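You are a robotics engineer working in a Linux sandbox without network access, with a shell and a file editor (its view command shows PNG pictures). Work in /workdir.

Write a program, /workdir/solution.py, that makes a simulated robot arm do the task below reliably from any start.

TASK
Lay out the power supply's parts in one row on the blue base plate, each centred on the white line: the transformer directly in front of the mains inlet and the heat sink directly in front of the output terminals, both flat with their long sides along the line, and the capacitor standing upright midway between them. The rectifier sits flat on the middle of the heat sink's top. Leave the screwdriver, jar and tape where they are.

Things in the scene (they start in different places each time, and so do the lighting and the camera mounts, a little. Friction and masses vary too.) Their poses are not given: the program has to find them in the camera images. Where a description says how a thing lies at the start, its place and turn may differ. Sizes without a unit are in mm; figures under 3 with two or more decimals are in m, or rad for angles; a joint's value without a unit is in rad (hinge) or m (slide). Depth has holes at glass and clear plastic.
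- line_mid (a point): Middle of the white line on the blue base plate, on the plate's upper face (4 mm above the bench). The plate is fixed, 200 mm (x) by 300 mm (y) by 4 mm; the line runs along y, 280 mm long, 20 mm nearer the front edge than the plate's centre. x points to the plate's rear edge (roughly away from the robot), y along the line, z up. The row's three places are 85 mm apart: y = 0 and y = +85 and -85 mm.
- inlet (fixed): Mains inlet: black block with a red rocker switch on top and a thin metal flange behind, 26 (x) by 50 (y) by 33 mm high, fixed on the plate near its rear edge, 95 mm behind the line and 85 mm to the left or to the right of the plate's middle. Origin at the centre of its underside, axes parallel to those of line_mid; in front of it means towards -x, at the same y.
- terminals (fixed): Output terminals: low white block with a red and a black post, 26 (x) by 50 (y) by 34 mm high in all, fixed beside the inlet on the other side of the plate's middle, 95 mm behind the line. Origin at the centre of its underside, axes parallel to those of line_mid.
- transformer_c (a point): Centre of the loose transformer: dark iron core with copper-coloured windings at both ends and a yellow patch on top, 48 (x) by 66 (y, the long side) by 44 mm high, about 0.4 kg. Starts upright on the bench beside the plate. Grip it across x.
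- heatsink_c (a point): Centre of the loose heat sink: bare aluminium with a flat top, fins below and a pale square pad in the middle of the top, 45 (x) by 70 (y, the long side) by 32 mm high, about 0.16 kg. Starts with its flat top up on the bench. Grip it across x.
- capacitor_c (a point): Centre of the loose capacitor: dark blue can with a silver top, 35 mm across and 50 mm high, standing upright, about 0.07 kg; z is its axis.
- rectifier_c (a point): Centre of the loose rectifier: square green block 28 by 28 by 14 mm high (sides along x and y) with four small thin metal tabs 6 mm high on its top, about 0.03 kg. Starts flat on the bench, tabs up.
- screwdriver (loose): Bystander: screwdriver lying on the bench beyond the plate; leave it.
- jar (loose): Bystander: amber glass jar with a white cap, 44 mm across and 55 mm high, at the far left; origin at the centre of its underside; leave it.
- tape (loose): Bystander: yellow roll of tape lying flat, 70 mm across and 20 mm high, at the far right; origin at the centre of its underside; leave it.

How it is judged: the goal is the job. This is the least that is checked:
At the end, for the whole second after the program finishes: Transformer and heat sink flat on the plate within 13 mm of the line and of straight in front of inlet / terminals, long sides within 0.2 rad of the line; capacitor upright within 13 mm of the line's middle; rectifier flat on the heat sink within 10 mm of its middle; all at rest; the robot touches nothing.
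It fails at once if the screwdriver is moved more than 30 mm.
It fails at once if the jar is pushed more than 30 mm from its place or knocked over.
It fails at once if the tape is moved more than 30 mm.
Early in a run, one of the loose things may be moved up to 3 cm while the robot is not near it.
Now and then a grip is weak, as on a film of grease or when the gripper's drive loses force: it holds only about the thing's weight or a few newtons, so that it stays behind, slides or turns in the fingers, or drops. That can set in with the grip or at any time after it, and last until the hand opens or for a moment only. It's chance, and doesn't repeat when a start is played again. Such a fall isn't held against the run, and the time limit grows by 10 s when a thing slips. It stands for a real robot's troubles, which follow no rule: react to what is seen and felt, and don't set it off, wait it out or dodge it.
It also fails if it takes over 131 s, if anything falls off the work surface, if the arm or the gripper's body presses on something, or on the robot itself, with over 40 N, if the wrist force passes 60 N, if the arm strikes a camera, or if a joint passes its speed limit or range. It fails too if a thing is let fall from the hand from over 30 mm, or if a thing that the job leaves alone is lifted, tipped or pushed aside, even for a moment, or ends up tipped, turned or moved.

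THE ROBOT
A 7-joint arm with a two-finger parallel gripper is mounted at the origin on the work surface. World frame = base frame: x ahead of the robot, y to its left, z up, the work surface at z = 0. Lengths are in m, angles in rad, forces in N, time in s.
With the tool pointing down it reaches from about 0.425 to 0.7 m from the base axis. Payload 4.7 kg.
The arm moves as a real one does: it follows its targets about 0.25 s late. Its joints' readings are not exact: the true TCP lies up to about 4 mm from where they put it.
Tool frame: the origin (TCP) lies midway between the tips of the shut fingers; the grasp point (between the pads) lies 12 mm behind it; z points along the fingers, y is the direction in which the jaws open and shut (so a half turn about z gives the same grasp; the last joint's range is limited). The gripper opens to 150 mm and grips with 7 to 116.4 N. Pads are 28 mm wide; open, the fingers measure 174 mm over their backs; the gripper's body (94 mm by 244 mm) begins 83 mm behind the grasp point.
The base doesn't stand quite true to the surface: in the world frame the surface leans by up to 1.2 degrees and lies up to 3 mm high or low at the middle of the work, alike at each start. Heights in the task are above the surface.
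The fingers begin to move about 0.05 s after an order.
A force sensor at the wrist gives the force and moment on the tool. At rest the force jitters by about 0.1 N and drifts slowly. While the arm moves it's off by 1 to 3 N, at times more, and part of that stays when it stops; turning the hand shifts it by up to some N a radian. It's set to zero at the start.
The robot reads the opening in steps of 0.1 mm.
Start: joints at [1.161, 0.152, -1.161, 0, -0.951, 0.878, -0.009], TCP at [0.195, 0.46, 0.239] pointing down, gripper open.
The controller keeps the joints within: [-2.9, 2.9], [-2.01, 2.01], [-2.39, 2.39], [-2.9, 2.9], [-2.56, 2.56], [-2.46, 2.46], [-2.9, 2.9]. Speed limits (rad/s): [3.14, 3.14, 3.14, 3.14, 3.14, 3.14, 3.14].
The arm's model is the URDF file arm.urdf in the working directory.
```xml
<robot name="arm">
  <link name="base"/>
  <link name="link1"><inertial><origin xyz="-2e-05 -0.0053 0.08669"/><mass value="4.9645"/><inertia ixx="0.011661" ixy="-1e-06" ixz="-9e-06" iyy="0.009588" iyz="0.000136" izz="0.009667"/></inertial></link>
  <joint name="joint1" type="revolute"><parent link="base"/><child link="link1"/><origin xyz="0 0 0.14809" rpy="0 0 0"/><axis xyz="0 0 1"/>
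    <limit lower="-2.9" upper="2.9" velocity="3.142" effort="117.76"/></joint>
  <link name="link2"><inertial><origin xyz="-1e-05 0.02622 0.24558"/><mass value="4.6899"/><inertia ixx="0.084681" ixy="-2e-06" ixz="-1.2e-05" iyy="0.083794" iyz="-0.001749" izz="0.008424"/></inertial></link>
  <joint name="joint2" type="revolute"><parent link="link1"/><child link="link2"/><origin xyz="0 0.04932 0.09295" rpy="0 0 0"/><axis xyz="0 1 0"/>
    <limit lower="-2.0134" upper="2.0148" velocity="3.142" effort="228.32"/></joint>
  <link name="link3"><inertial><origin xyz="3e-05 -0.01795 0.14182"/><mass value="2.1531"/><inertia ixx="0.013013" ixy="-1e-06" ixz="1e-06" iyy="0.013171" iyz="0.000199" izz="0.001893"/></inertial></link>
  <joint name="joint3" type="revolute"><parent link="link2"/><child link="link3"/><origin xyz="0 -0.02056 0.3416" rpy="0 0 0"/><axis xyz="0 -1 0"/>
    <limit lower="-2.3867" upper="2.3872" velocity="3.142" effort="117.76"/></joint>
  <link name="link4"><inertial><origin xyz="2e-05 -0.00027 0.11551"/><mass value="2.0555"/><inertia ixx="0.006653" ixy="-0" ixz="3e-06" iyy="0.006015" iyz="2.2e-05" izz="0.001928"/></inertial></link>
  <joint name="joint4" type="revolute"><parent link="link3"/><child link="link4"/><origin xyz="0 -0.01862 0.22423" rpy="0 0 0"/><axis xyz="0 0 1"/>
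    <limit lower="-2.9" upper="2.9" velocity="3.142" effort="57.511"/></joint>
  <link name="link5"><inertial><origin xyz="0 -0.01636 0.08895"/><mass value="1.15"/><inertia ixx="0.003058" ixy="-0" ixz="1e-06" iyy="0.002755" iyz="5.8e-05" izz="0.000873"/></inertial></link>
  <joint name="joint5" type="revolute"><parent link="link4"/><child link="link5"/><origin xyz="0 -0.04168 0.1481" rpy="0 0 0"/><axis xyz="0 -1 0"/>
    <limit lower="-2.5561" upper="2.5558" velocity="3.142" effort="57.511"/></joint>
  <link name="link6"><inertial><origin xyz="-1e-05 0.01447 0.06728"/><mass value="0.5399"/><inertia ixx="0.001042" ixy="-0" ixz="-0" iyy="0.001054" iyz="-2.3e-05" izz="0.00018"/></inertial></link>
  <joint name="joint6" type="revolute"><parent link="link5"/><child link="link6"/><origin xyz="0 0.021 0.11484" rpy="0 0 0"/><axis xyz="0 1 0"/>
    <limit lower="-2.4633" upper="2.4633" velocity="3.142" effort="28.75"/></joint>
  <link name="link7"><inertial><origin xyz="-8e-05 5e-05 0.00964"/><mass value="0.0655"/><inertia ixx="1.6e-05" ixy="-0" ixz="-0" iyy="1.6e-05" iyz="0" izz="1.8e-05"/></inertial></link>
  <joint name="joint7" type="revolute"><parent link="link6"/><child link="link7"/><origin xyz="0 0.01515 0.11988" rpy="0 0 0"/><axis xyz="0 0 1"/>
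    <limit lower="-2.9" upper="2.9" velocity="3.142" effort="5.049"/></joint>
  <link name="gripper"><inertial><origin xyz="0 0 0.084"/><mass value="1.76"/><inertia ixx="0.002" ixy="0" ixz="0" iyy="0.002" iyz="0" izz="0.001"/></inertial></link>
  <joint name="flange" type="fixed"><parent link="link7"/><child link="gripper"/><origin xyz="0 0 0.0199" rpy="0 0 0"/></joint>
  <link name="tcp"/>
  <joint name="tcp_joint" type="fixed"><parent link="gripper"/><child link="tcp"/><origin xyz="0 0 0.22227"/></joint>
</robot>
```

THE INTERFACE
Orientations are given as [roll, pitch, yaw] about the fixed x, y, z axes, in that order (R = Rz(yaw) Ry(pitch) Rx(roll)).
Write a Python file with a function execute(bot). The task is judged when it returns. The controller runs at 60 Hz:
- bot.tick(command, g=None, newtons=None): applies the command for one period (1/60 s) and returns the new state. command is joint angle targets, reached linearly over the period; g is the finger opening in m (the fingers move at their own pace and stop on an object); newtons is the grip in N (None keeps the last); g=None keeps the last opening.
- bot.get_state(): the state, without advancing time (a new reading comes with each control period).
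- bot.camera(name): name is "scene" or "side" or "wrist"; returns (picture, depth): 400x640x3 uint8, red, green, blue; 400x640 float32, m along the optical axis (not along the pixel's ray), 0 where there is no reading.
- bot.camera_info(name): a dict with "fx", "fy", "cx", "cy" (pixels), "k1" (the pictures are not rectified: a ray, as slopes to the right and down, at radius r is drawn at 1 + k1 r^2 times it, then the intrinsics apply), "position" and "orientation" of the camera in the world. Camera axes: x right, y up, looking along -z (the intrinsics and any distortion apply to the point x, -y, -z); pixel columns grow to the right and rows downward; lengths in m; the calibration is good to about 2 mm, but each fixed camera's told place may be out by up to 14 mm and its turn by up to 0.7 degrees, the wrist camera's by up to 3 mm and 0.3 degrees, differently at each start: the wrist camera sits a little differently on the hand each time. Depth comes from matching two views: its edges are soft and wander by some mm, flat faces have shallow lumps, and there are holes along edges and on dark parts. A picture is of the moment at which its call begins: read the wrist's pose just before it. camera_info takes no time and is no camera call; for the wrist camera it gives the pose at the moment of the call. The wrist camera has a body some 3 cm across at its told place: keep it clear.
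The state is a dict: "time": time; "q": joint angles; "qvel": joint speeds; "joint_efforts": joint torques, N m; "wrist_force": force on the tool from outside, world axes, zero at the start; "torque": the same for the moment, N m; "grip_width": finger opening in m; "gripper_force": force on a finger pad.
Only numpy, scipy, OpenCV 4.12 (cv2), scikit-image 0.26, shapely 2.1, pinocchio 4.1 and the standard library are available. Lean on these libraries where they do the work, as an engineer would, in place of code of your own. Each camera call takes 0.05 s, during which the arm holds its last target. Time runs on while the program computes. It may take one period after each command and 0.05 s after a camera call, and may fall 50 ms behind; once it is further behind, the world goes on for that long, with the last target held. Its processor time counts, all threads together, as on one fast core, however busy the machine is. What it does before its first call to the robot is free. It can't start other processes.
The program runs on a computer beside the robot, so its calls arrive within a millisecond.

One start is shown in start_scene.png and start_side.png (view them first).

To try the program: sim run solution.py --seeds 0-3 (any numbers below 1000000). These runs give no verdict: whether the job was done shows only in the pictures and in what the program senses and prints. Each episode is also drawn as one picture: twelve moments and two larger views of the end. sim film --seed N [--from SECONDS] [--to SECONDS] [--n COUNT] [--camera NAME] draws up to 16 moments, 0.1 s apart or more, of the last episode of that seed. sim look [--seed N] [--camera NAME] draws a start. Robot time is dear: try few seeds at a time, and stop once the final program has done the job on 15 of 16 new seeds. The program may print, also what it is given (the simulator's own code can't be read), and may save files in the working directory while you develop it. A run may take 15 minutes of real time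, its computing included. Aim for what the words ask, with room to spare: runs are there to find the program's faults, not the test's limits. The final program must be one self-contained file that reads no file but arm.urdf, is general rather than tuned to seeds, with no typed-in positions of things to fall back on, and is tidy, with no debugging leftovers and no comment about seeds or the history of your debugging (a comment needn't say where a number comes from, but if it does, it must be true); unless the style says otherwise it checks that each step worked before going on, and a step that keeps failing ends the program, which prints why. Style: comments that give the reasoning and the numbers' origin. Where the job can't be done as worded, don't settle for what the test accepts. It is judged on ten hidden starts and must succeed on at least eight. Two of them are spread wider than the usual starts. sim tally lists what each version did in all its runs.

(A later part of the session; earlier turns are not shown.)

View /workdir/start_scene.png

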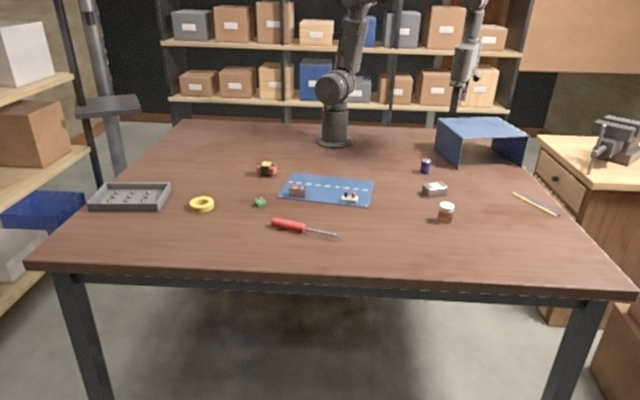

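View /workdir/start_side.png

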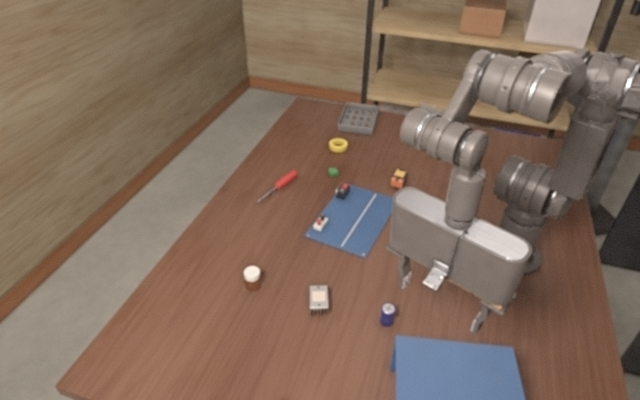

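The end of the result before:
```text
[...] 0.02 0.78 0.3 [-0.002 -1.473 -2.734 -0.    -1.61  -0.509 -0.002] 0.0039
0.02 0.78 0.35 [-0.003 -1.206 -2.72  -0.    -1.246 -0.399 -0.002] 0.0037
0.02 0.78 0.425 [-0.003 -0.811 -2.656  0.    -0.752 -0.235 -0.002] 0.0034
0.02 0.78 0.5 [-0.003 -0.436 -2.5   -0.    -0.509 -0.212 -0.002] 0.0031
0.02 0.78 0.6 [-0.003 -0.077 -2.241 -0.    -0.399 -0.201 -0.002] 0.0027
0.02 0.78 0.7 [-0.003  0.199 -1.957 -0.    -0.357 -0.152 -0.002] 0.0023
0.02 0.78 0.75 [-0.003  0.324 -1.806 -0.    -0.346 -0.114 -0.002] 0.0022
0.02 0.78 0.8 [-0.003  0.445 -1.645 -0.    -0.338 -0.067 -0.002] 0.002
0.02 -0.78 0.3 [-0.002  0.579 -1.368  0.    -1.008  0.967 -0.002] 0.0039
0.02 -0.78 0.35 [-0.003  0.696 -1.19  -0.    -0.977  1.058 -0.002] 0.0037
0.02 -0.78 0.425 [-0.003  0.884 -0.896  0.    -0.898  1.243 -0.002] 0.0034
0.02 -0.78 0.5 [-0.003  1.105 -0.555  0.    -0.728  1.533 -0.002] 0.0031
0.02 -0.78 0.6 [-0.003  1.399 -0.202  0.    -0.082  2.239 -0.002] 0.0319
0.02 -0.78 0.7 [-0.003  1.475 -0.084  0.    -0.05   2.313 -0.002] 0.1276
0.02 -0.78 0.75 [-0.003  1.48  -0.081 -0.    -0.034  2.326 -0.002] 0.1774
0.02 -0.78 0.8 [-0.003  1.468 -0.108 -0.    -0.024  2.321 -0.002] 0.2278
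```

```bash
cd /workdir; sed -i 's/;J\[:,3\]=0//; s/\[0,1,1,0,1,1,0\]/[0,1,1,2,1,1,0]/' dev/p1.py; cat > dev/k2.py <<'E'
import sys;sys.path.insert(0,'dev')
from p1 import *
np.set_printoptions(precision=3,suppress=True)
q=np.array([ 1.1564,  0.159 , -1.1716,  0.0045, -0.9563,  0.8742, -0.0093])
for T,t in [(pose(0.5,a,0.36,0.2),1.2) for a in(0.7,0.25,-0.25,-0.7)]+[(pose(0.48,a,0.14),1.3) for a in(-0.6,0,0.6)]+[(pose(0.55,0.1,0.17,0,np.pi/2),1.6),(pose(0.55,-0.1,0.17,0,-np.pi/2),2.6)]:
    q1=ik(T,q);print(q1,np.abs(q1-q).max()*1.875/t);q=q1
E
python dev/k2.py
```

```text
[ 0.689  0.001 -1.057  0.002 -0.967  0.917 -0.01 ] 0.7307654888346723
[ 0.239  0.001 -1.057  0.002 -0.967  0.917 -0.01 ] 0.7031249998266754
[-0.261  0.001 -1.057  0.002 -0.967  0.917 -0.01 ] 0.7812500001126286
[-0.711  0.001 -1.057  0.002 -0.967  0.917 -0.01 ] 0.7031249998873609
[-0.61   0.103 -1.44   0.    -0.914  0.684 -0.01 ] 0.5519741284207725
[-0.01   0.103 -1.44  -0.    -0.914  0.684 -0.01 ] 0.8653846153846158
[ 0.59   0.103 -1.44   0.    -0.914  0.684 -0.01 ] 0.8653846153846152
[ 0.092  0.287 -1.169 -0.    -0.874  0.811  1.562] 1.842209443109673
[-0.108  0.287 -1.169 -0.    -0.874  0.811 -1.579] 2.2655716251849465
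```

```bash
cd /workdir; sim run dev/p1.py --seeds 3-5; ls dev
```

```text
seed 3: ran (21.6 s)
  peaks (forces smoothed over 0.04 s; joint_speed as a share of its limit): {'wrist_N': 5.74, 'joint_speed': 0.71}
  printed:
    [ 0.6887  0.001  -1.0572  0.0024 -0.9667  0.9167 -0.0103] [ 0.0004  0.0002 -0.0002  0.0017 -0.0001  0.0015  0.0003] [-0.0011  0.0004 -0.0003] [-0.0684 -0.3202  2.2324]
    [ 0.2387  0.001  -1.0572  0.0024 -0.9667  0.9167 -0.0103] [ 0.0004  0.0001 -0.0001 -0.0015 -0.0001  0.0001 -0.0001] [ 0.     -0.0005 -0.0001] [-0.2033 -0.1295  2.3167]
    [-0.2613  0.001  -1.0572  0.0024 -0.9667  0.9167 -0.0103] [ 0.0004  0.0001 -0.0001  0.0013 -0.0001 -0.0007 -0.0001] [ 0.0004  0.0007 -0.0001] [ 0.3023 -0.3907  2.3441]
    [-0.7113  0.001  -1.0572  0.0024 -0.9667  0.9167 -0.0103] [ 0.0004 -0.0004 -0.0001 -0.0009 -0.0001 -0.0007  0.0002] [ 0.     -0.0002  0.0002] [ 0.085  -0.5783  2.3914]
    [-0.6096  0.1033 -1.44    0.     -0.9144  0.6839 -0.0096] [-0.     -0.0001  0.0002  0.0015 -0.      0.0001 -0.0001] [0.0005 0.0005 0.0001] [-0.0585 -0.6556  2.4267]
    [-0.0096  0.1033 -1.44   -0.     -0.9144  0.6839 -0.0096] [-0.0049  0.0001  0.     -0.0003  0.0005 -0.0006 -0.0006] [ 0.0004 -0.0025  0.    ] [ 0.269  -0.2553  2.2711]
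    [ 0.5904  0.1033 -1.44   -0.     -0.9144  0.6839 -0.0096] [-0.0013  0.      0.     -0.0003  0.0004  0.0005  0.    ] [ 0.0004 -0.0006  0.    ] [0.0974 0.0121 2.2664]
    [ 0.0916  0.2873 -1.1691  0.     -0.874   0.8112  1.5624] [-0.0005 -0.     -0.0004 -0.0003 -0.0002 -0.      0.0008] [-0.0002 -0.0004 -0.0002] [-0.7136 -0.6052  1.9837]
    [-0.1084  0.2873 -1.1691  0.     -0.874   0.8112 -1.5792] [-0.      0.     -0.     -0.0003 -0.     -0.     -0.0007] [-0.     -0.0002 -0.    ] [0.0644 0.3309 2.4926]
seed 4: ran (21.6 s)
  peaks (forces smoothed over 0.04 s; joint_speed as a share of its limit): {'wrist_N': 5.74, 'joint_speed': 0.71}
  printed:
    [ 0.6887  0.001  -1.0572  0.0024 -0.9667  0.9167 -0.0103] [ 0.0004  0.0001 -0.0002  0.0017 -0.0001  0.0015  0.0003] [-0.0011  0.0004 -0.0003] [0.0377 0.7058 2.4599]
    [ 0.2387  0.001  -1.0572  0.0024 -0.9667  0.9167 -0.0103] [ 0.0004  0.0001 -0.0001 -0.0015 -0.0001  0.0001 -0.0001] [ 0.     -0.0005 -0.0001] [0.226  1.5127 2.2696]
    [-0.2613  0.001  -1.0572  0.0024 -0.9667  0.9167 -0.0103] [ 0.0004  0.0001 -0.0001  0.0013 -0.0001 -0.0008 -0.0001] [ 0.0004  0.0007 -0.    ] [0.4477 1.9167 2.1776]
    [-0.7113  0.001  -1.0572  0.0024 -0.9667  0.9167 -0.0103] [ 0.0004 -0.0004 -0.0001 -0.0009 -0.0001 -0.0008  0.0002] [ 0.     -0.0002  0.0002] [1.0687 2.2403 2.0025]
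    [-0.6096  0.1033 -1.44   -0.     -0.9144  0.6839 -0.0096] [-0.     -0.0001  0.0002  0.0015 -0.      0.0001 -0.0001] [0.0005 0.0005 0.0001] [0.847  1.9628 2.7376]
    [-0.0096  0.1033 -1.44   -0.     -0.9144  0.6839 -0.0096] [-0.0049  0.0001  0.     -0.0003  0.0005 -0.0006 -0.0006] [ 0.0004 -0.0025  0.    ] [0.8867 1.6286 3.2253]
    [ 0.5904  0.1033 -1.44   -0.     -0.9144  0.6839 -0.0096] [-0.0013  0.      0.     -0.0003  0.0004  0.0005  0.    ] [ 0.0004 -0.0006  0.    ] [0.3724 0.7414 2.9151]
    [ 0.0916  0.2873 -1.1691  0.     -0.874   0.8112  1.5624] [-0.0005 -0.     -0.0004 -0.0003 -0.0002 -0.      0.0008] [-0.0002 -0.0004 -0.0002] [1.6046 1.9677 2.8011]
    [-0.1084  0.2873 -1.1691 -0.     -0.874   0.8112 -1.5792] [-0.      0.     -0.     -0.0003 -0.     -0.     -0.0007] [-0.     -0.0002 -0.    ] [0.3596 0.5066 2.8283]
seed 5: ran (21.6 s)
  peaks (forces smoothed over 0.04 s; joint_speed as a share of its limit): {'wrist_N': 5.74, 'joint_speed': 0.71}
  printed:
    [ 0.6887  0.001  -1.0572  0.0024 -0.9667  0.9167 -0.0103] [ 0.0004  0.0001 -0.0002  0.0017 -0.0001  0.0015  0.0003] [-0.0011  0.0004 -0.0003] [ 0.3683 -0.2368  2.6964]
    [ 0.2387  0.001  -1.0572  0.0024 -0.9667  0.9167 -0.0103] [ 0.0004  0.0001 -0.0001 -0.0015 -0.0001  0.0001 -0.0001] [ 0.     -0.0005 -0.0001] [ 0.57   -0.4555  2.8676]
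    [-0.2613  0.001  -1.0572  0.0024 -0.9667  0.9167 -0.0103] [ 0.0004  0.0001 -0.0001  0.0013 -0.     -0.0007 -0.0001] [ 0.0004  0.0007 -0.    ] [ 1.2449 -0.4416  2.6012]
    [-0.7113  0.001  -1.0572  0.0024 -0.9667  0.9167 -0.0103] [ 0.0004 -0.0004 -0.0001 -0.0009 -0.     -0.0008  0.0002] [ 0.     -0.0003  0.0002] [ 1.1761 -0.4471  2.5263]
    [-0.6096  0.1033 -1.44    0.     -0.9144  0.6839 -0.0096] [-0.     -0.0001  0.0002  0.0015 -0.      0.0001 -0.0001] [0.0005 0.0005 0.0001] [ 1.539  -0.7061  2.5414]
    [-0.0096  0.1033 -1.44   -0.     -0.9144  0.6839 -0.0096] [-0.0049  0.0001  0.     -0.0003  0.0004 -0.0006 -0.0006] [ 0.0004 -0.0025 -0.    ] [0.943  0.009  2.7982]
    [ 0.5904  0.1033 -1.44   -0.     -0.9144  0.6839 -0.0096] [-0.0013  0.      0.     -0.0003  0.0004  0.0005  0.0001] [ 0.0004 -0.0006  0.    ] [ 0.6451 -0.0637  2.972 ]
    [ 0.0916  0.2873 -1.1691 -0.     -0.874   0.8112  1.5624] [-0.0005 -0.     -0.0004 -0.0003 -0.0002 -0.      0.0008] [-0.0002 -0.0005 -0.0002] [ 1.0351 -1.28    2.954 ]
    [-0.1084  0.2873 -1.1691  0.     -0.874   0.8112 -1.5792] [-0.      0.     -0.     -0.0003 -0.      0.     -0.0007] [-0.     -0.0002 -0.    ] [ 0.2782 -0.1505  3.0721]
seed 3 drawn, picture: /workdir/pics/film_7_3.png
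seed 4 drawn, picture: /workdir/pics/film_7_4.png
seed 5 drawn, picture: /workdir/pics/film_7_5.png
3 run
d1_439377.pk
k.py
k2.py
p0.pk
p0.py
p1.py
```

```bash
cd /workdir; cat > dev/v1.py <<'E'
import sys;sys.path.insert(0,'dev')
from p1 import *
import cv2
np.set_printoptions(precision=4,suppress=True)
log,shots=pickle.load(open('dev/d1_439377.pk','rb'))
def cloud(i,dep):
    v,u=np.mgrid[:400,:640];x=(u-i['cx'])/i['fx'];y=(v-i['cy'])/i['fy'];a,b=x,y
    for _ in range(4):
        k=1+i['k1']*(a*a+b*b);a,b=x/k,y/k
    R=Ro.from_euler('xyz',i['orientation']).as_matrix()
    return np.dstack([a*dep,-b*dep,-dep])@R.T+i['position']
rows=[]
for n,s,i,rgb,dep in shots:
    P=cloud(i,dep);ok=(dep>0)&(abs(P[...,2])<0.03)&(P[...,0]>0.2)&(P[...,0]<0.9)&(abs(P[...,1])<0.5)
    p=P[ok];A=np.c_[p[:,0]-0.55,p[:,1],np.ones(len(p))];w=np.ones(len(p),bool)
    for th in(0.008,0.004,0.003,0.002,0.002):
        c=np.linalg.lstsq(A[w],p[w,2],rcond=None)[0];r=p[:,2]-A@c;w=abs(r)<th
    T=fk(s['q']);R=Ro.from_euler('xyz',i['orientation']).as_matrix()
    print(n,c,np.median(abs(r))*1.48,T.rotation.T@(i['position']-T.translation),Ro.from_matrix(T.rotation.T@R).as_euler('xyz'))
    h=P[...,2]-(P[...,0]-.55)*c[0]-P[...,1]*c[1]-c[2]
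    H=cv2.applyColorMap(np.clip((h+0.01)/0.07*255,0,255).astype('u1'),cv2.COLORMAP_TURBO);H[dep==0]=0
    rows.append(np.hstack([rgb[...,::-1],H]))
cv2.imwrite('m.png',np.vstack(rows[2:6]));cv2.imwrite('m2.png',np.vstack(rows[8:12]));cv2.imwrite('m3.png',np.vstack(rows[6:8]))
C=np.array([l[0] for l in log]);Q=np.array([l[1]['q'] for l in log]);Fo=np.array([l[1]['wrist_force'] for l in log])
for k in range(468,720,5):print(k,C[k,[0,2]],Q[k,[0,2]],fk(C[k]).translation,fk(Q[k]).translation,Fo[k])
E
python dev/v1.py
```

View /workdir/m.png

View /workdir/m2.png

View /workdir/m3.png

```text
scene [-0.003  -0.0113  0.016 ] 0.003174413385699158 [-0.2593 -1.679  -0.4287] [-2.0006  0.0216  2.6696]
side [-0.0055 -0.0091 -0.0169] 0.003829809369725081 [-0.5967  0.2283 -0.7179] [-2.2326 -0.0201  0.8447]
wrist [-0.0005 -0.0174 -0.001 ] 0.00173057076182677 [-0.0818  0.0022 -0.2009] [ 2.8837 -0.0004 -1.5706]
wrist [ 0.0018 -0.0113 -0.0033] 0.00143639412533327 [-0.0818  0.0022 -0.2009] [ 2.8837 -0.0004 -1.5706]
wrist [ 0.0018 -0.0117 -0.0034] 0.0014134877459385264 [-0.0818  0.0022 -0.2009] [ 2.8837 -0.0004 -1.5706]
wrist [-0.0009 -0.006  -0.0016] 0.001636300124053931 [-0.0818  0.0022 -0.2009] [ 2.8837 -0.0004 -1.5706]
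scene [-0.0047 -0.0117  0.0161] 0.0031375225033179097 [-0.9227  1.22   -0.1038] [-1.8424  0.146   0.8138]
side [-0.0031 -0.0084 -0.017 ] 0.0036550993993777763 [ 0.9022  0.9897 -0.7766] [-2.396   0.0977 -1.0303]
wrist [ 0.0022 -0.0054 -0.0025] 0.0013401394637442877 [-0.0818  0.0022 -0.2009] [ 2.8837 -0.0004 -1.5706]
wrist [ 0.0141 -0.0094 -0.0034] 0.0022443490141958494 [-0.0818  0.0022 -0.2009] [ 2.8837 -0.0004 -1.5706]
wrist [ 0.0022 -0.0138 -0.0033] 0.0014631054295680575 [-0.0818  0.0022 -0.2009] [ 2.8837 -0.0005 -1.5706]
wrist [ 0.0066 -0.0081 -0.0048] 0.001373090955823188 [-0.0818  0.0022 -0.2009] [ 2.8837 -0.0004 -1.5706]
wrist [ 0.0035 -0.0131 -0.0047] 0.0013155514000593102 [-0.0818  0.0022 -0.2009] [ 2.8837 -0.0004 -1.5706]
468 [-0.7113 -1.0573] [-0.7111 -1.0573] [ 0.3824 -0.3221  0.36  ] [ 0.3824 -0.3224  0.3602] [0.9753 2.3615 2.0143]
473 [-0.7109 -1.0588] [-0.7112 -1.0573] [ 0.3826 -0.322   0.3591] [ 0.3821 -0.3223  0.3602] [0.9255 2.489  2.3007]
478 [-0.709  -1.0658] [-0.7112 -1.0573] [ 0.3836 -0.3217  0.3551] [ 0.3821 -0.3223  0.3602] [0.8859 2.3118 2.122 ]
483 [-0.705 -1.081] [-0.7112 -1.0573] [ 0.3857 -0.3209  0.3466] [ 0.3821 -0.3223  0.3602] [0.7678 2.4703 2.1867]
488 [-0.6986 -1.105 ] [-0.7112 -1.0576] [ 0.3887 -0.3193  0.3328] [ 0.3821 -0.3223  0.3601] [0.096  2.8171 3.1476]
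493 [-0.6899 -1.1376] [-0.7093 -1.067 ] [ 0.3924 -0.3167  0.3141] [ 0.3834 -0.3222  0.3558] [-0.1771  1.395   4.2235]
498 [-0.6795 -1.177 ] [-0.7044 -1.0882] [ 0.396  -0.313   0.2914] [ 0.3855 -0.3207  0.3433] [-0.3042  2.8317  3.2685]
503 [-0.6678 -1.2211] [-0.6969 -1.1163] [ 0.3989 -0.308   0.2658] [ 0.3893 -0.3189  0.327 ] [2.1233 2.0197 3.767 ]
508 [-0.6556 -1.267 ] [-0.688  -1.1498] [ 0.4008 -0.3018  0.2392] [ 0.3927 -0.316   0.3076] [1.0605 2.4105 4.0537]
513 [-0.6437 -1.3116] [-0.6777 -1.188 ] [ 0.4014 -0.295   0.2134] [ 0.3962 -0.3121  0.2854] [3.693  2.5064 2.8967]
518 [-0.6329 -1.3522] [-0.6667 -1.2296] [ 0.4009 -0.2881  0.19  ] [ 0.3988 -0.3071  0.2612] [-0.2366  1.8355  4.0405]
523 [-0.6239 -1.3863] [-0.6554 -1.2719] [ 0.3996 -0.2818  0.1704] [ 0.4004 -0.3011  0.2365] [1.6289 0.0235 4.7083]
528 [-0.617  -1.4122] [-0.6446 -1.3125] [ 0.3982 -0.2767  0.1557] [ 0.4009 -0.2947  0.2129] [1.4524 1.2273 3.1627]
533 [-0.6125 -1.429 ] [-0.6349 -1.3488] [ 0.397  -0.2733  0.1462] [ 0.4004 -0.2883  0.1919] [2.1253 2.294  1.8388]
538 [-0.6102 -1.4375] [-0.6269 -1.379 ] [ 0.3964 -0.2715  0.1414] [ 0.3993 -0.2827  0.1745] [0.9509 2.2473 1.9393]
543 [-0.6096 -1.4399] [-0.6207 -1.4021] [ 0.3962 -0.271   0.14  ] [ 0.3983 -0.2782  0.1614] [1.6752 2.4289 2.0385]
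548 [-0.6096 -1.44  ] [-0.6162 -1.4181] [ 0.3962 -0.271   0.14  ] [ 0.3976 -0.2751  0.1524] [1.4165 2.2519 2.7655]
553 [-0.6096 -1.44  ] [-0.6134 -1.4277] [ 0.3962 -0.271   0.14  ] [ 0.3972 -0.2732  0.147 ] [1.441  2.0487 2.4929]
558 [-0.6096 -1.44  ] [-0.6118 -1.433 ] [ 0.3962 -0.271   0.14  ] [ 0.3971 -0.2721  0.144 ] [0.9378 1.9859 2.8366]
563 [-0.6096 -1.44  ] [-0.6108 -1.436 ] [ 0.3962 -0.271   0.14  ] [ 0.397  -0.2714  0.1423] [1.1576 1.2167 2.7934]
568 [-0.6096 -1.44  ] [-0.6103 -1.4377] [ 0.3962 -0.271   0.14  ] [ 0.3969 -0.2711  0.1414] [0.5627 1.4728 2.9578]
573 [-0.6096 -1.44  ] [-0.61   -1.4386] [ 0.3962 -0.271   0.14  ] [ 0.3968 -0.2708  0.1408] [0.873  1.3924 2.809 ]
578 [-0.6096 -1.44  ] [-0.6098 -1.4392] [ 0.3962 -0.271   0.14  ] [ 0.3967 -0.2707  0.1405] [0.4748 1.7787 2.6208]
583 [-0.6096 -1.44  ] [-0.6097 -1.4395] [ 0.3962 -0.271   0.14  ] [ 0.3967 -0.2706  0.1403] [0.796  1.7942 2.7052]
588 [-0.6096 -1.44  ] [-0.6097 -1.4397] [ 0.3962 -0.271   0.14  ] [ 0.3966 -0.2705  0.1402] [0.8503 1.9926 2.845 ]
593 [-0.6093 -1.44  ] [-0.6096 -1.4398] [ 0.3962 -0.2709  0.14  ] [ 0.3966 -0.2705  0.1401] [0.8099 1.8752 2.6629]
598 [-0.6041 -1.44  ] [-0.6095 -1.4399] [ 0.3977 -0.2688  0.14  ] [ 0.3964 -0.2708  0.14  ] [0.4081 1.9082 2.8679]
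603 [-0.5883 -1.44  ] [-0.6086 -1.4399] [ 0.4018 -0.2625  0.14  ] [ 0.3965 -0.2706  0.14  ] [0.2903 1.4414 2.5253]
608 [-0.559 -1.44 ] [-0.6038 -1.4399] [ 0.4094 -0.2507  0.14  ] [ 0.3976 -0.2689  0.14  ] [0.0425 0.7578 2.3196]
613 [-0.5158 -1.44  ] [-0.5918 -1.4399] [ 0.4198 -0.2327  0.14  ] [ 0.4008 -0.2641  0.14  ] [-0.65    0.2838  3.2872]
618 [-0.46 -1.44] [-0.5696 -1.4399] [ 0.4321 -0.209   0.14  ] [ 0.4066 -0.2552  0.14  ] [ 0.2272 -0.8446  1.8947]
623 [-0.3948 -1.44  ] [-0.5358 -1.4399] [ 0.4448 -0.1803  0.14  ] [ 0.415  -0.2413  0.14  ] [0.1812 0.828  2.3353]
628 [-0.324 -1.44 ] [-0.4907 -1.4399] [ 0.4565 -0.1484  0.14  ] [ 0.4256 -0.2224  0.14  ] [0.8524 1.0242 2.4766]
633 [-0.2523 -1.44  ] [-0.4356 -1.4399] [ 0.4659 -0.1154  0.14  ] [ 0.4381 -0.199   0.14  ] [0.6769 1.7979 4.3786]
638 [-0.1843 -1.44  ] [-0.3732 -1.4399] [ 0.4727 -0.0834  0.14  ] [ 0.4515 -0.172   0.14  ] [0.1442 2.4688 2.5351]
643 [-0.1244 -1.44  ] [-0.307  -1.4398] [ 0.4768 -0.055   0.14  ] [ 0.4625 -0.1419  0.14  ] [-0.3196 -0.4951  2.2038]
648 [-0.0758 -1.44  ] [-0.2412 -1.4399] [ 0.4789 -0.0318  0.14  ] [ 0.4708 -0.1112  0.14  ] [0.8574 1.8757 3.8169]
653 [-0.0409 -1.44  ] [-0.1784 -1.4399] [ 0.4798 -0.015   0.14  ] [ 0.4768 -0.0814  0.14  ] [-1.1475  2.0576  1.3684]
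658 [-0.0199 -1.44  ] [-0.1188 -1.4399] [ 0.48  -0.005  0.14 ] [ 0.4809 -0.0529  0.14  ] [0.6017 2.4957 1.8546]
663 [-0.011 -1.44 ] [-0.072 -1.44 ] [ 0.48   -0.0007  0.14  ] [ 0.4827 -0.0302  0.14  ] [0.7322 4.0042 1.2425]
668 [-0.0096 -1.44  ] [-0.0421 -1.44  ] [0.48 0.   0.14] [ 0.4834 -0.0159  0.14  ] [-0.1536  2.7688  1.5755]
673 [-0.0096 -1.44  ] [-0.0226 -1.4399] [0.48 0.   0.14] [ 0.4836 -0.0065  0.14  ] [0.5637 2.3334 2.5667]
678 [-0.0096 -1.44  ] [-0.014 -1.44 ] [0.48 0.   0.14] [ 0.4836 -0.0022  0.14  ] [1.0147 2.6262 2.2511]
683 [-0.0096 -1.44  ] [-0.011 -1.44 ] [0.48 0.   0.14] [ 0.4826 -0.0008  0.14  ] [0.2783 1.3076 2.9052]
688 [-0.0096 -1.44  ] [-0.0102 -1.4399] [0.48 0.   0.14] [ 0.4818 -0.0005  0.14  ] [0.3525 1.2914 3.2015]
693 [-0.0096 -1.44  ] [-0.0103 -1.44  ] [0.48 0.   0.14] [ 0.4812 -0.0005  0.14  ] [0.3332 1.2672 2.7936]
698 [-0.0096 -1.44  ] [-0.0108 -1.4399] [0.48 0.   0.14] [ 0.481  -0.0007  0.14  ] [0.6273 1.3018 2.8203]
703 [-0.0096 -1.44  ] [-0.0116 -1.44  ] [0.48 0.   0.14] [ 0.4807 -0.0011  0.14  ] [0.5176 1.7757 2.786 ]
708 [-0.0096 -1.44  ] [-0.0129 -1.4399] [0.48 0.   0.14] [ 0.4805 -0.0017  0.14  ] [0.6325 1.9529 2.5102]
713 [-0.0096 -1.44  ] [-0.0145 -1.4399] [0.48 0.   0.14] [ 0.4804 -0.0025  0.14  ] [0.8867 1.6286 3.2253]
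718 [-0.0082 -1.44  ] [-0.0179 -1.4399] [0.48   0.0007 0.14  ] [ 0.4803 -0.0042  0.14  ] [0.2906 1.6879 2.5286]
```

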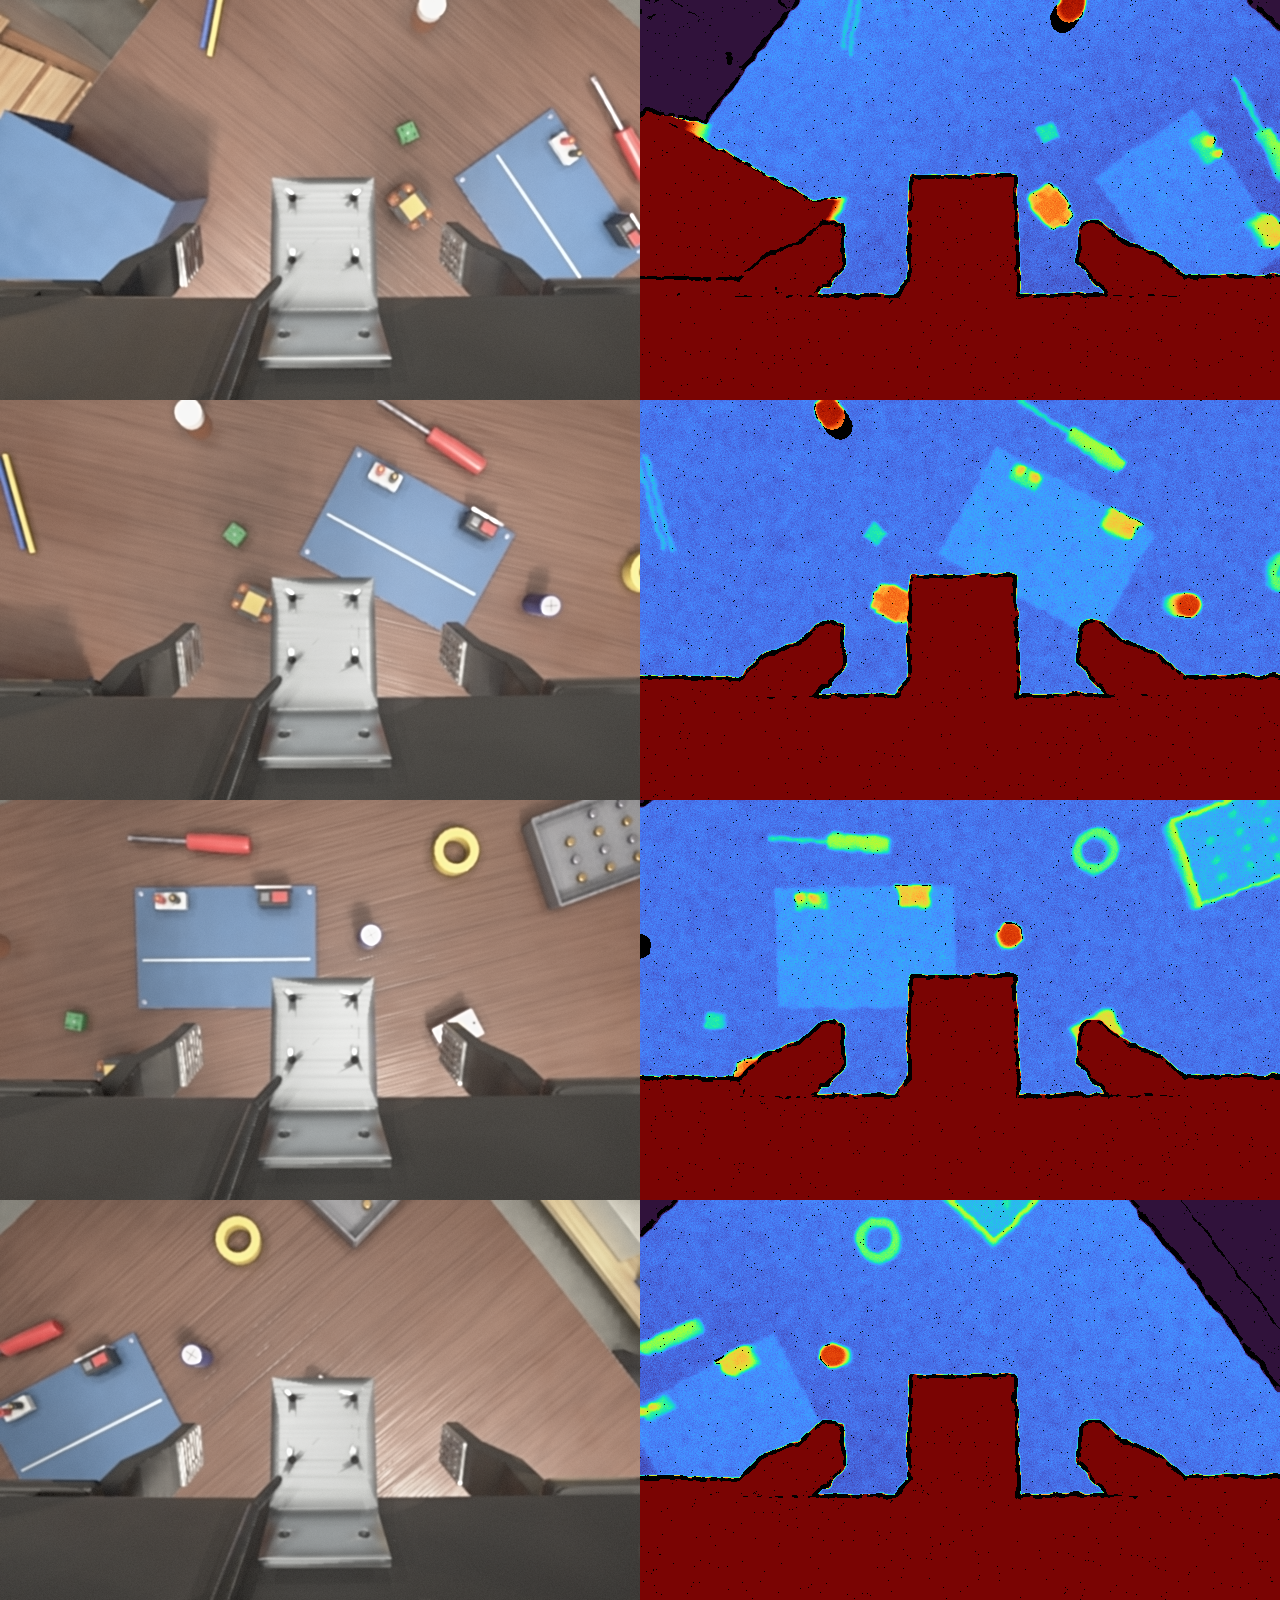

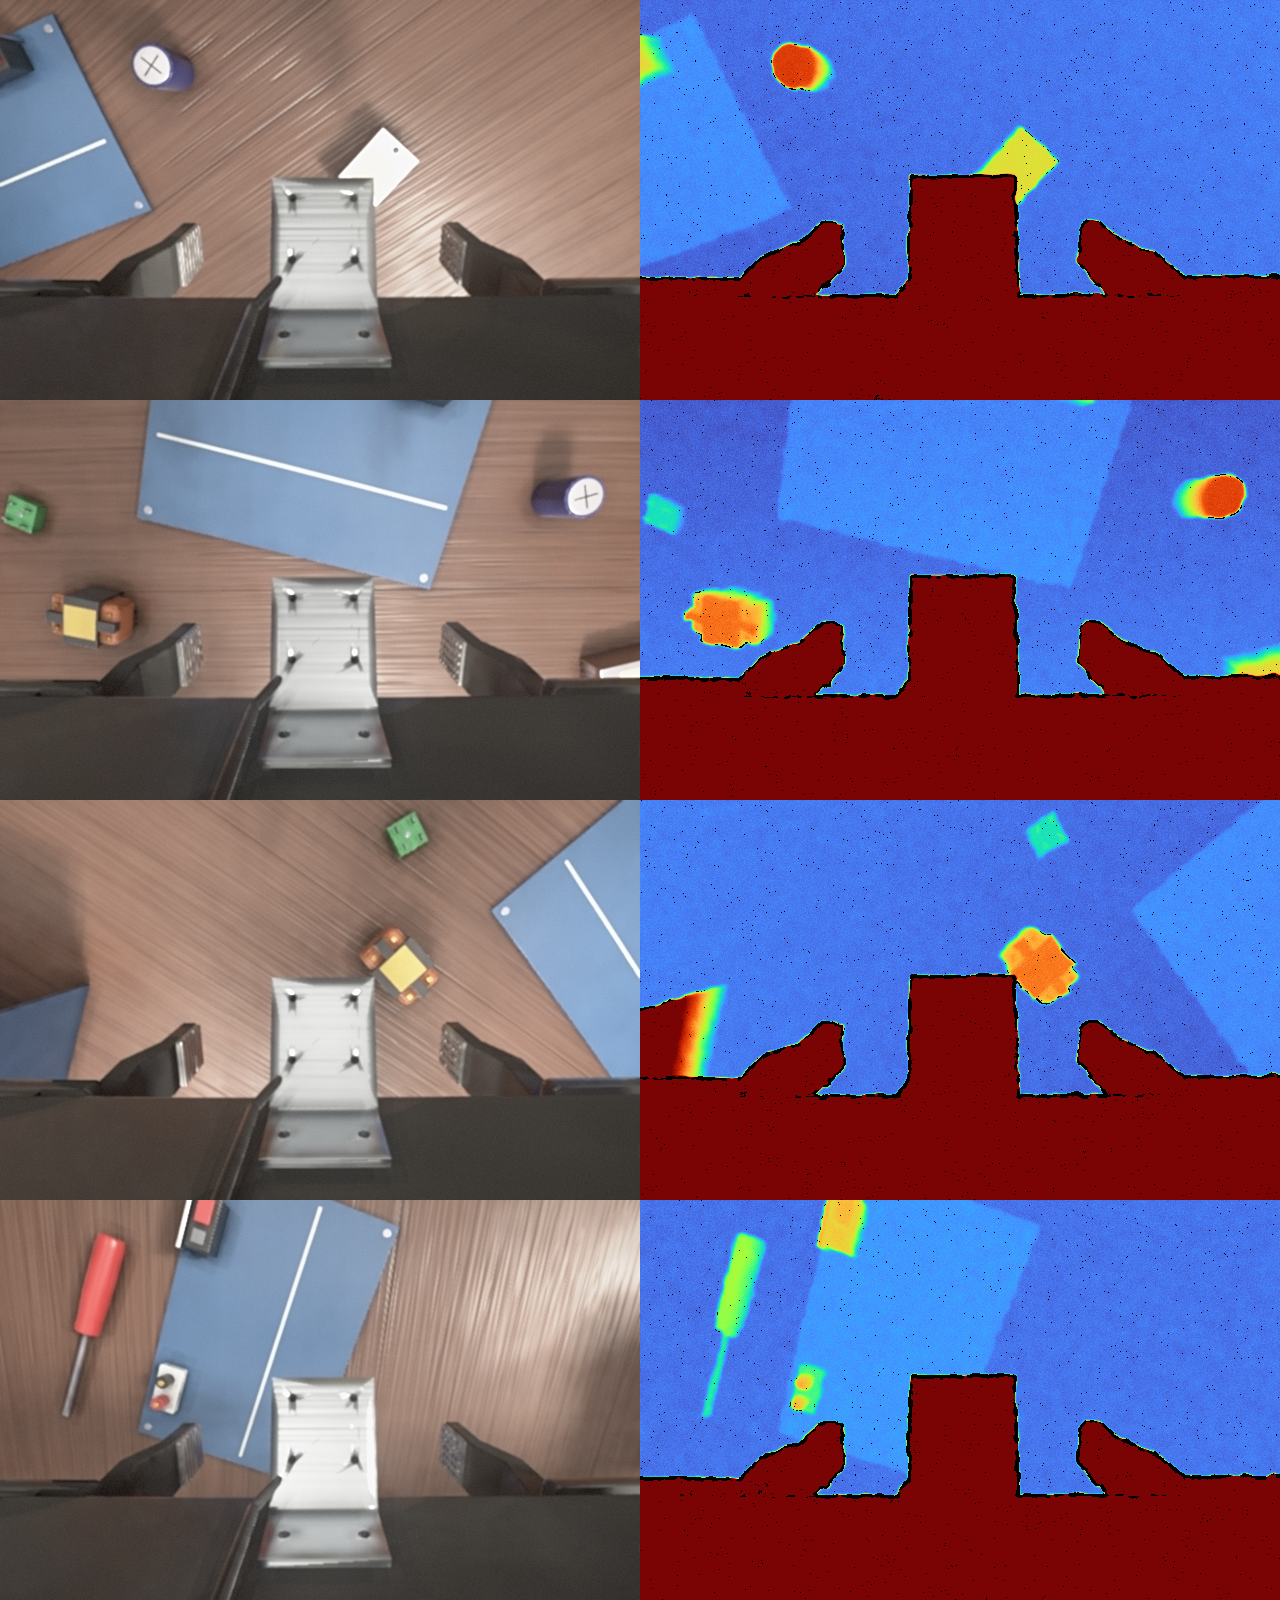

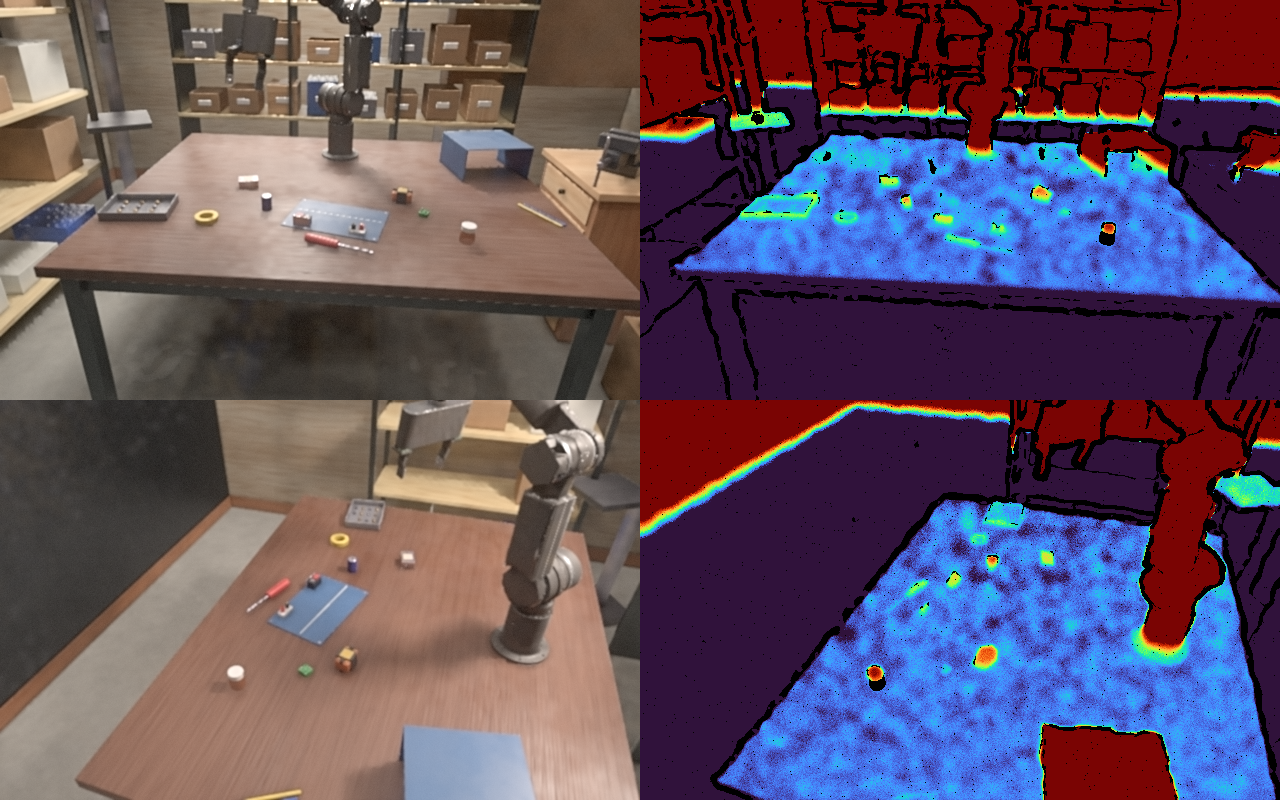

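```bash
cd /workdir; sed -n '1,11p' dev/v1.py > dev/v2.py; cat >> dev/v2.py <<'E'
n,s,i,rgb,dep=shots[2];P=cloud(i,dep);T=fk(s['q']);L=(P-T.translation)@T.rotation
ok=cv2.erode(((dep>0)&(L[...,2]<0.01)).astype('u1'),np.ones((3,3)))>0
l=L[ok]
f=l[(l[:,1]>0.06)]
for z in np.arange(0,-0.11,-0.01):
    k=f[(f[:,2]<z)&(f[:,2]>z-0.01)]
    if len(k):print('finger',round(z,2),np.percentile(k[:,:2],[1,99],axis=0).T.ravel())
b=l[abs(l[:,1])<0.03]
for x in np.arange(-0.09,-0.02,0.005):
    k=b[(b[:,0]>x)&(b[:,0]<x+.005)]
    if len(k):print('br',round(x,3),np.percentile(k[:,1:],[1,99],axis=0).T.ravel())
st=P[(dep>0)&(L[...,2]>0.1)&(P[...,2]>0.08)];print('stand',np.percentile(st,[1,50,95,99],axis=0))
C=np.array([l[0] for l in log]);Q=np.array([l[1]['q'] for l in log]);t=np.array([l[1]['time'] for l in log])
tt=np.arange(t[0],t[-1],1/60);Ci=np.array([np.interp(tt,t,c) for c in C.T]).T;Qi=np.array([np.interp(tt,t,c) for c in Q.T]).T
from scipy.signal import lfilter
img=np.full((7*130,len(tt),3),255,'u1')
for j in range(7):
    best=[]
    for dl in range(0,20):
        for tau in range(1,16):
            c=np.r_[np.zeros(dl),Ci[:,j]-Ci[0,j]][:len(tt)];y=lfilter([1/tau],[1,1/tau-1],c)+Ci[0,j];best.append((np.std(y-Qi[:,j]),dl,tau,Qi[:,j]-y))
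    e=min(best,key=lambda b:b[0]);print(j,e[:3])
    cv2.line(img,(0,j*130+65),(len(tt),j*130+65),(200,200,200))
    cv2.polylines(img,[np.c_[np.arange(len(tt)),j*130+65-e[3]*5000].astype('i4')],False,(0,0,255))
    cv2.polylines(img,[np.c_[np.arange(len(tt)),j*130+65-np.gradient(Ci[:,j])*60*50].astype('i4')],False,(255,0,0))
cv2.imwrite('m.png',img)
n,s,i,rgb,dep=shots[10];P=cloud(i,dep);print(((P[125:210:4,358:442:4,2]-np.median(P[100:120,380:420,2]))*1000).clip(-9,99).astype(int).tolist().__str__().replace('],','\n'))
cv2.imwrite('m2.png',cv2.resize(rgb[:220,340:460,::-1],None,fx=4,fy=4))
E
python dev/v2.py
```

View /workdir/m.png

View /workdir/m2.png

```text
finger 0.0 [-0.0144  0.0107  0.0751  0.0851]
finger -0.01 [-0.0144  0.0098  0.0749  0.0845]
finger -0.02 [-0.0144  0.0109  0.075   0.0902]
finger -0.03 [-0.0148  0.0101  0.0764  0.087 ]
finger -0.04 [-0.0153  0.0089  0.0789  0.0911]
finger -0.05 [-0.0155  0.0034  0.0815  0.0919]
finger -0.06 [-0.0156 -0.001   0.081   0.0935]
finger -0.07 [-0.0152 -0.0068  0.0683  0.0916]
finger -0.08 [-0.0222 -0.0118  0.0656  0.1193]
finger -0.09 [-0.0253 -0.0194  0.0673  0.1127]
finger -0.1 [-0.0278 -0.0229  0.0613  0.1075]
br -0.065 [-0.0116  0.014  -0.1143 -0.1064]
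br -0.06 [-0.0117  0.0139 -0.1165 -0.1091]
br -0.055 [-0.0116  0.0142 -0.1189 -0.1125]
br -0.05 [-0.0115  0.0141 -0.1209 -0.1162]
br -0.045 [-0.0116  0.0142 -0.1244 -0.1153]
br -0.04 [-0.0114  0.0197 -0.1556 -0.1211]
br -0.035 [-0.0287  0.0263 -0.1494 -0.1216]
br -0.03 [-0.0296  0.0297 -0.1487 -0.1126]
br -0.025 [-0.0246  0.0246 -0.1054 -0.1041]
stand [[0.0503 0.4661 0.094 ]
 [0.1735 0.5813 0.1206]
 [0.2424 0.6901 0.1227]
 [0.2585 0.7173 0.1335]]
0 (np.float64(0.002702834087033651), 8, 7)
1 (np.float64(0.0007503513769625625), 7, 9)
2 (np.float64(0.002270816590609734), 7, 10)
3 (np.float64(0.0015381611962056662), 10, 15)
4 (np.float64(0.0006840968346568132), 8, 11)
5 (np.float64(0.0024334773205315725), 7, 8)
6 (np.float64(0.0030075742516163097), 7, 8)
[[0, 0, -2, -1, 0, 0, 0, 0, 3, 1, 0, 1, 0, 0, 0, 0, 0, 0, 0, 1, 0
 [0, 0, 0, 0, 0, 0, 11, 28, 33, 31, 11, 1, 0, 0, 0, 0, 1, 0, 0, 0, 0
 [0, 0, -1, 0, 1, 12, 30, 36, 37, 39, 36, 99, 7, 7, 0, 0, 0, 0, 0, 0, 1
 [0, 0, -1, 2, 11, 26, 39, 37, 37, 40, 38, 37, 37, 42, 19, 0, 2, 0, 0, 0, 0
 [0, 0, 0, 16, 28, 40, 44, 43, 39, 39, 39, 38, 43, 44, 41, 9, 0, 0, 0, -1, 0
 [0, 0, 16, 31, 42, 43, 43, 44, 39, 39, 39, 43, 43, 43, 43, 35, 3, 1, 0, 0, 1
 [0, 7, 28, 35, 38, 42, 44, 43, 42, 40, 43, 43, 43, 44, 44, 42, 99, -1, 1, 0, 0
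 [3, 25, 34, 37, 39, 39, 43, 44, 44, 43, 44, 43, 45, 43, 44, 43, 38, 6, 0, 0, 0
 [3, 25, 36, 39, 39, 38, 40, 42, 44, 44, 44, 43, 44, 44, 44, 43, 44, 38, 9, 1, 0
 [0, 4, 29, 38, 39, 39, 43, 43, 43, 43, 44, 43, 44, 46, 44, 43, 44, 45, 42, 99, 0
 [0, 0, 16, 36, 39, 40, 44, 43, 44, 44, 45, 44, 45, 44, 44, 44, 45, 44, 43, 20, 1
 [0, 0, 13, 33, 43, 42, 44, 43, 44, 43, 43, 45, 44, 45, 45, 44, 45, 44, 36, 10, 0
 [10, 2, 5, 34, 43, 44, 43, 44, 46, 45, 44, 44, 43, 45, 45, 45, 44, 40, 40, 33, 7
 [99, 99, 99, 99, 99, 43, 44, 42, 44, 43, 43, 43, 45, 43, 44, 44, 38, 39, 41, 38, 15
 [99, 99, 99, 99, 99, 30, 43, 42, 45, 45, 43, 43, 43, 44, 43, 42, 42, 38, 40, 24, 1
 [99, 99, 99, 99, 99, 8, 40, 44, 43, 44, 43, 44, 43, 42, 43, 43, 42, 40, 99, 0, 0
 [99, 99, 99, 99, 99, 0, 17, 38, 43, 44, 44, 46, 40, 40, 42, 45, 43, 40, 8, 0, 0
 [99, 99, 99, 99, 99, 1, 0, 4, 37, 44, 44, 40, 39, 39, 40, 42, 42, 30, 4, 0, 1
 [99, 99, 99, 99, 99, 0, 0, 0, 4, 38, 38, 38, 40, 40, 37, 99, 9, 0, 0, 0, 0
 [99, 99, 99, 99, 99, -1, 0, 0, 0, 0, 99, 31, 31, 33, 8, 0, 0, 0, 0, 1, 0
 [99, 99, 99, 99, 99, 0, 0, 1, 0, 0, 0, 2, 4, 1, 0, 1, 0, 1, 0, 0, 1
 [99, 99, 99, 99, 99, 0, 0, 1, 0, 0, 0, 0, 0, 0, 0, 0, 1, 0, 0, 0, 1]]
```

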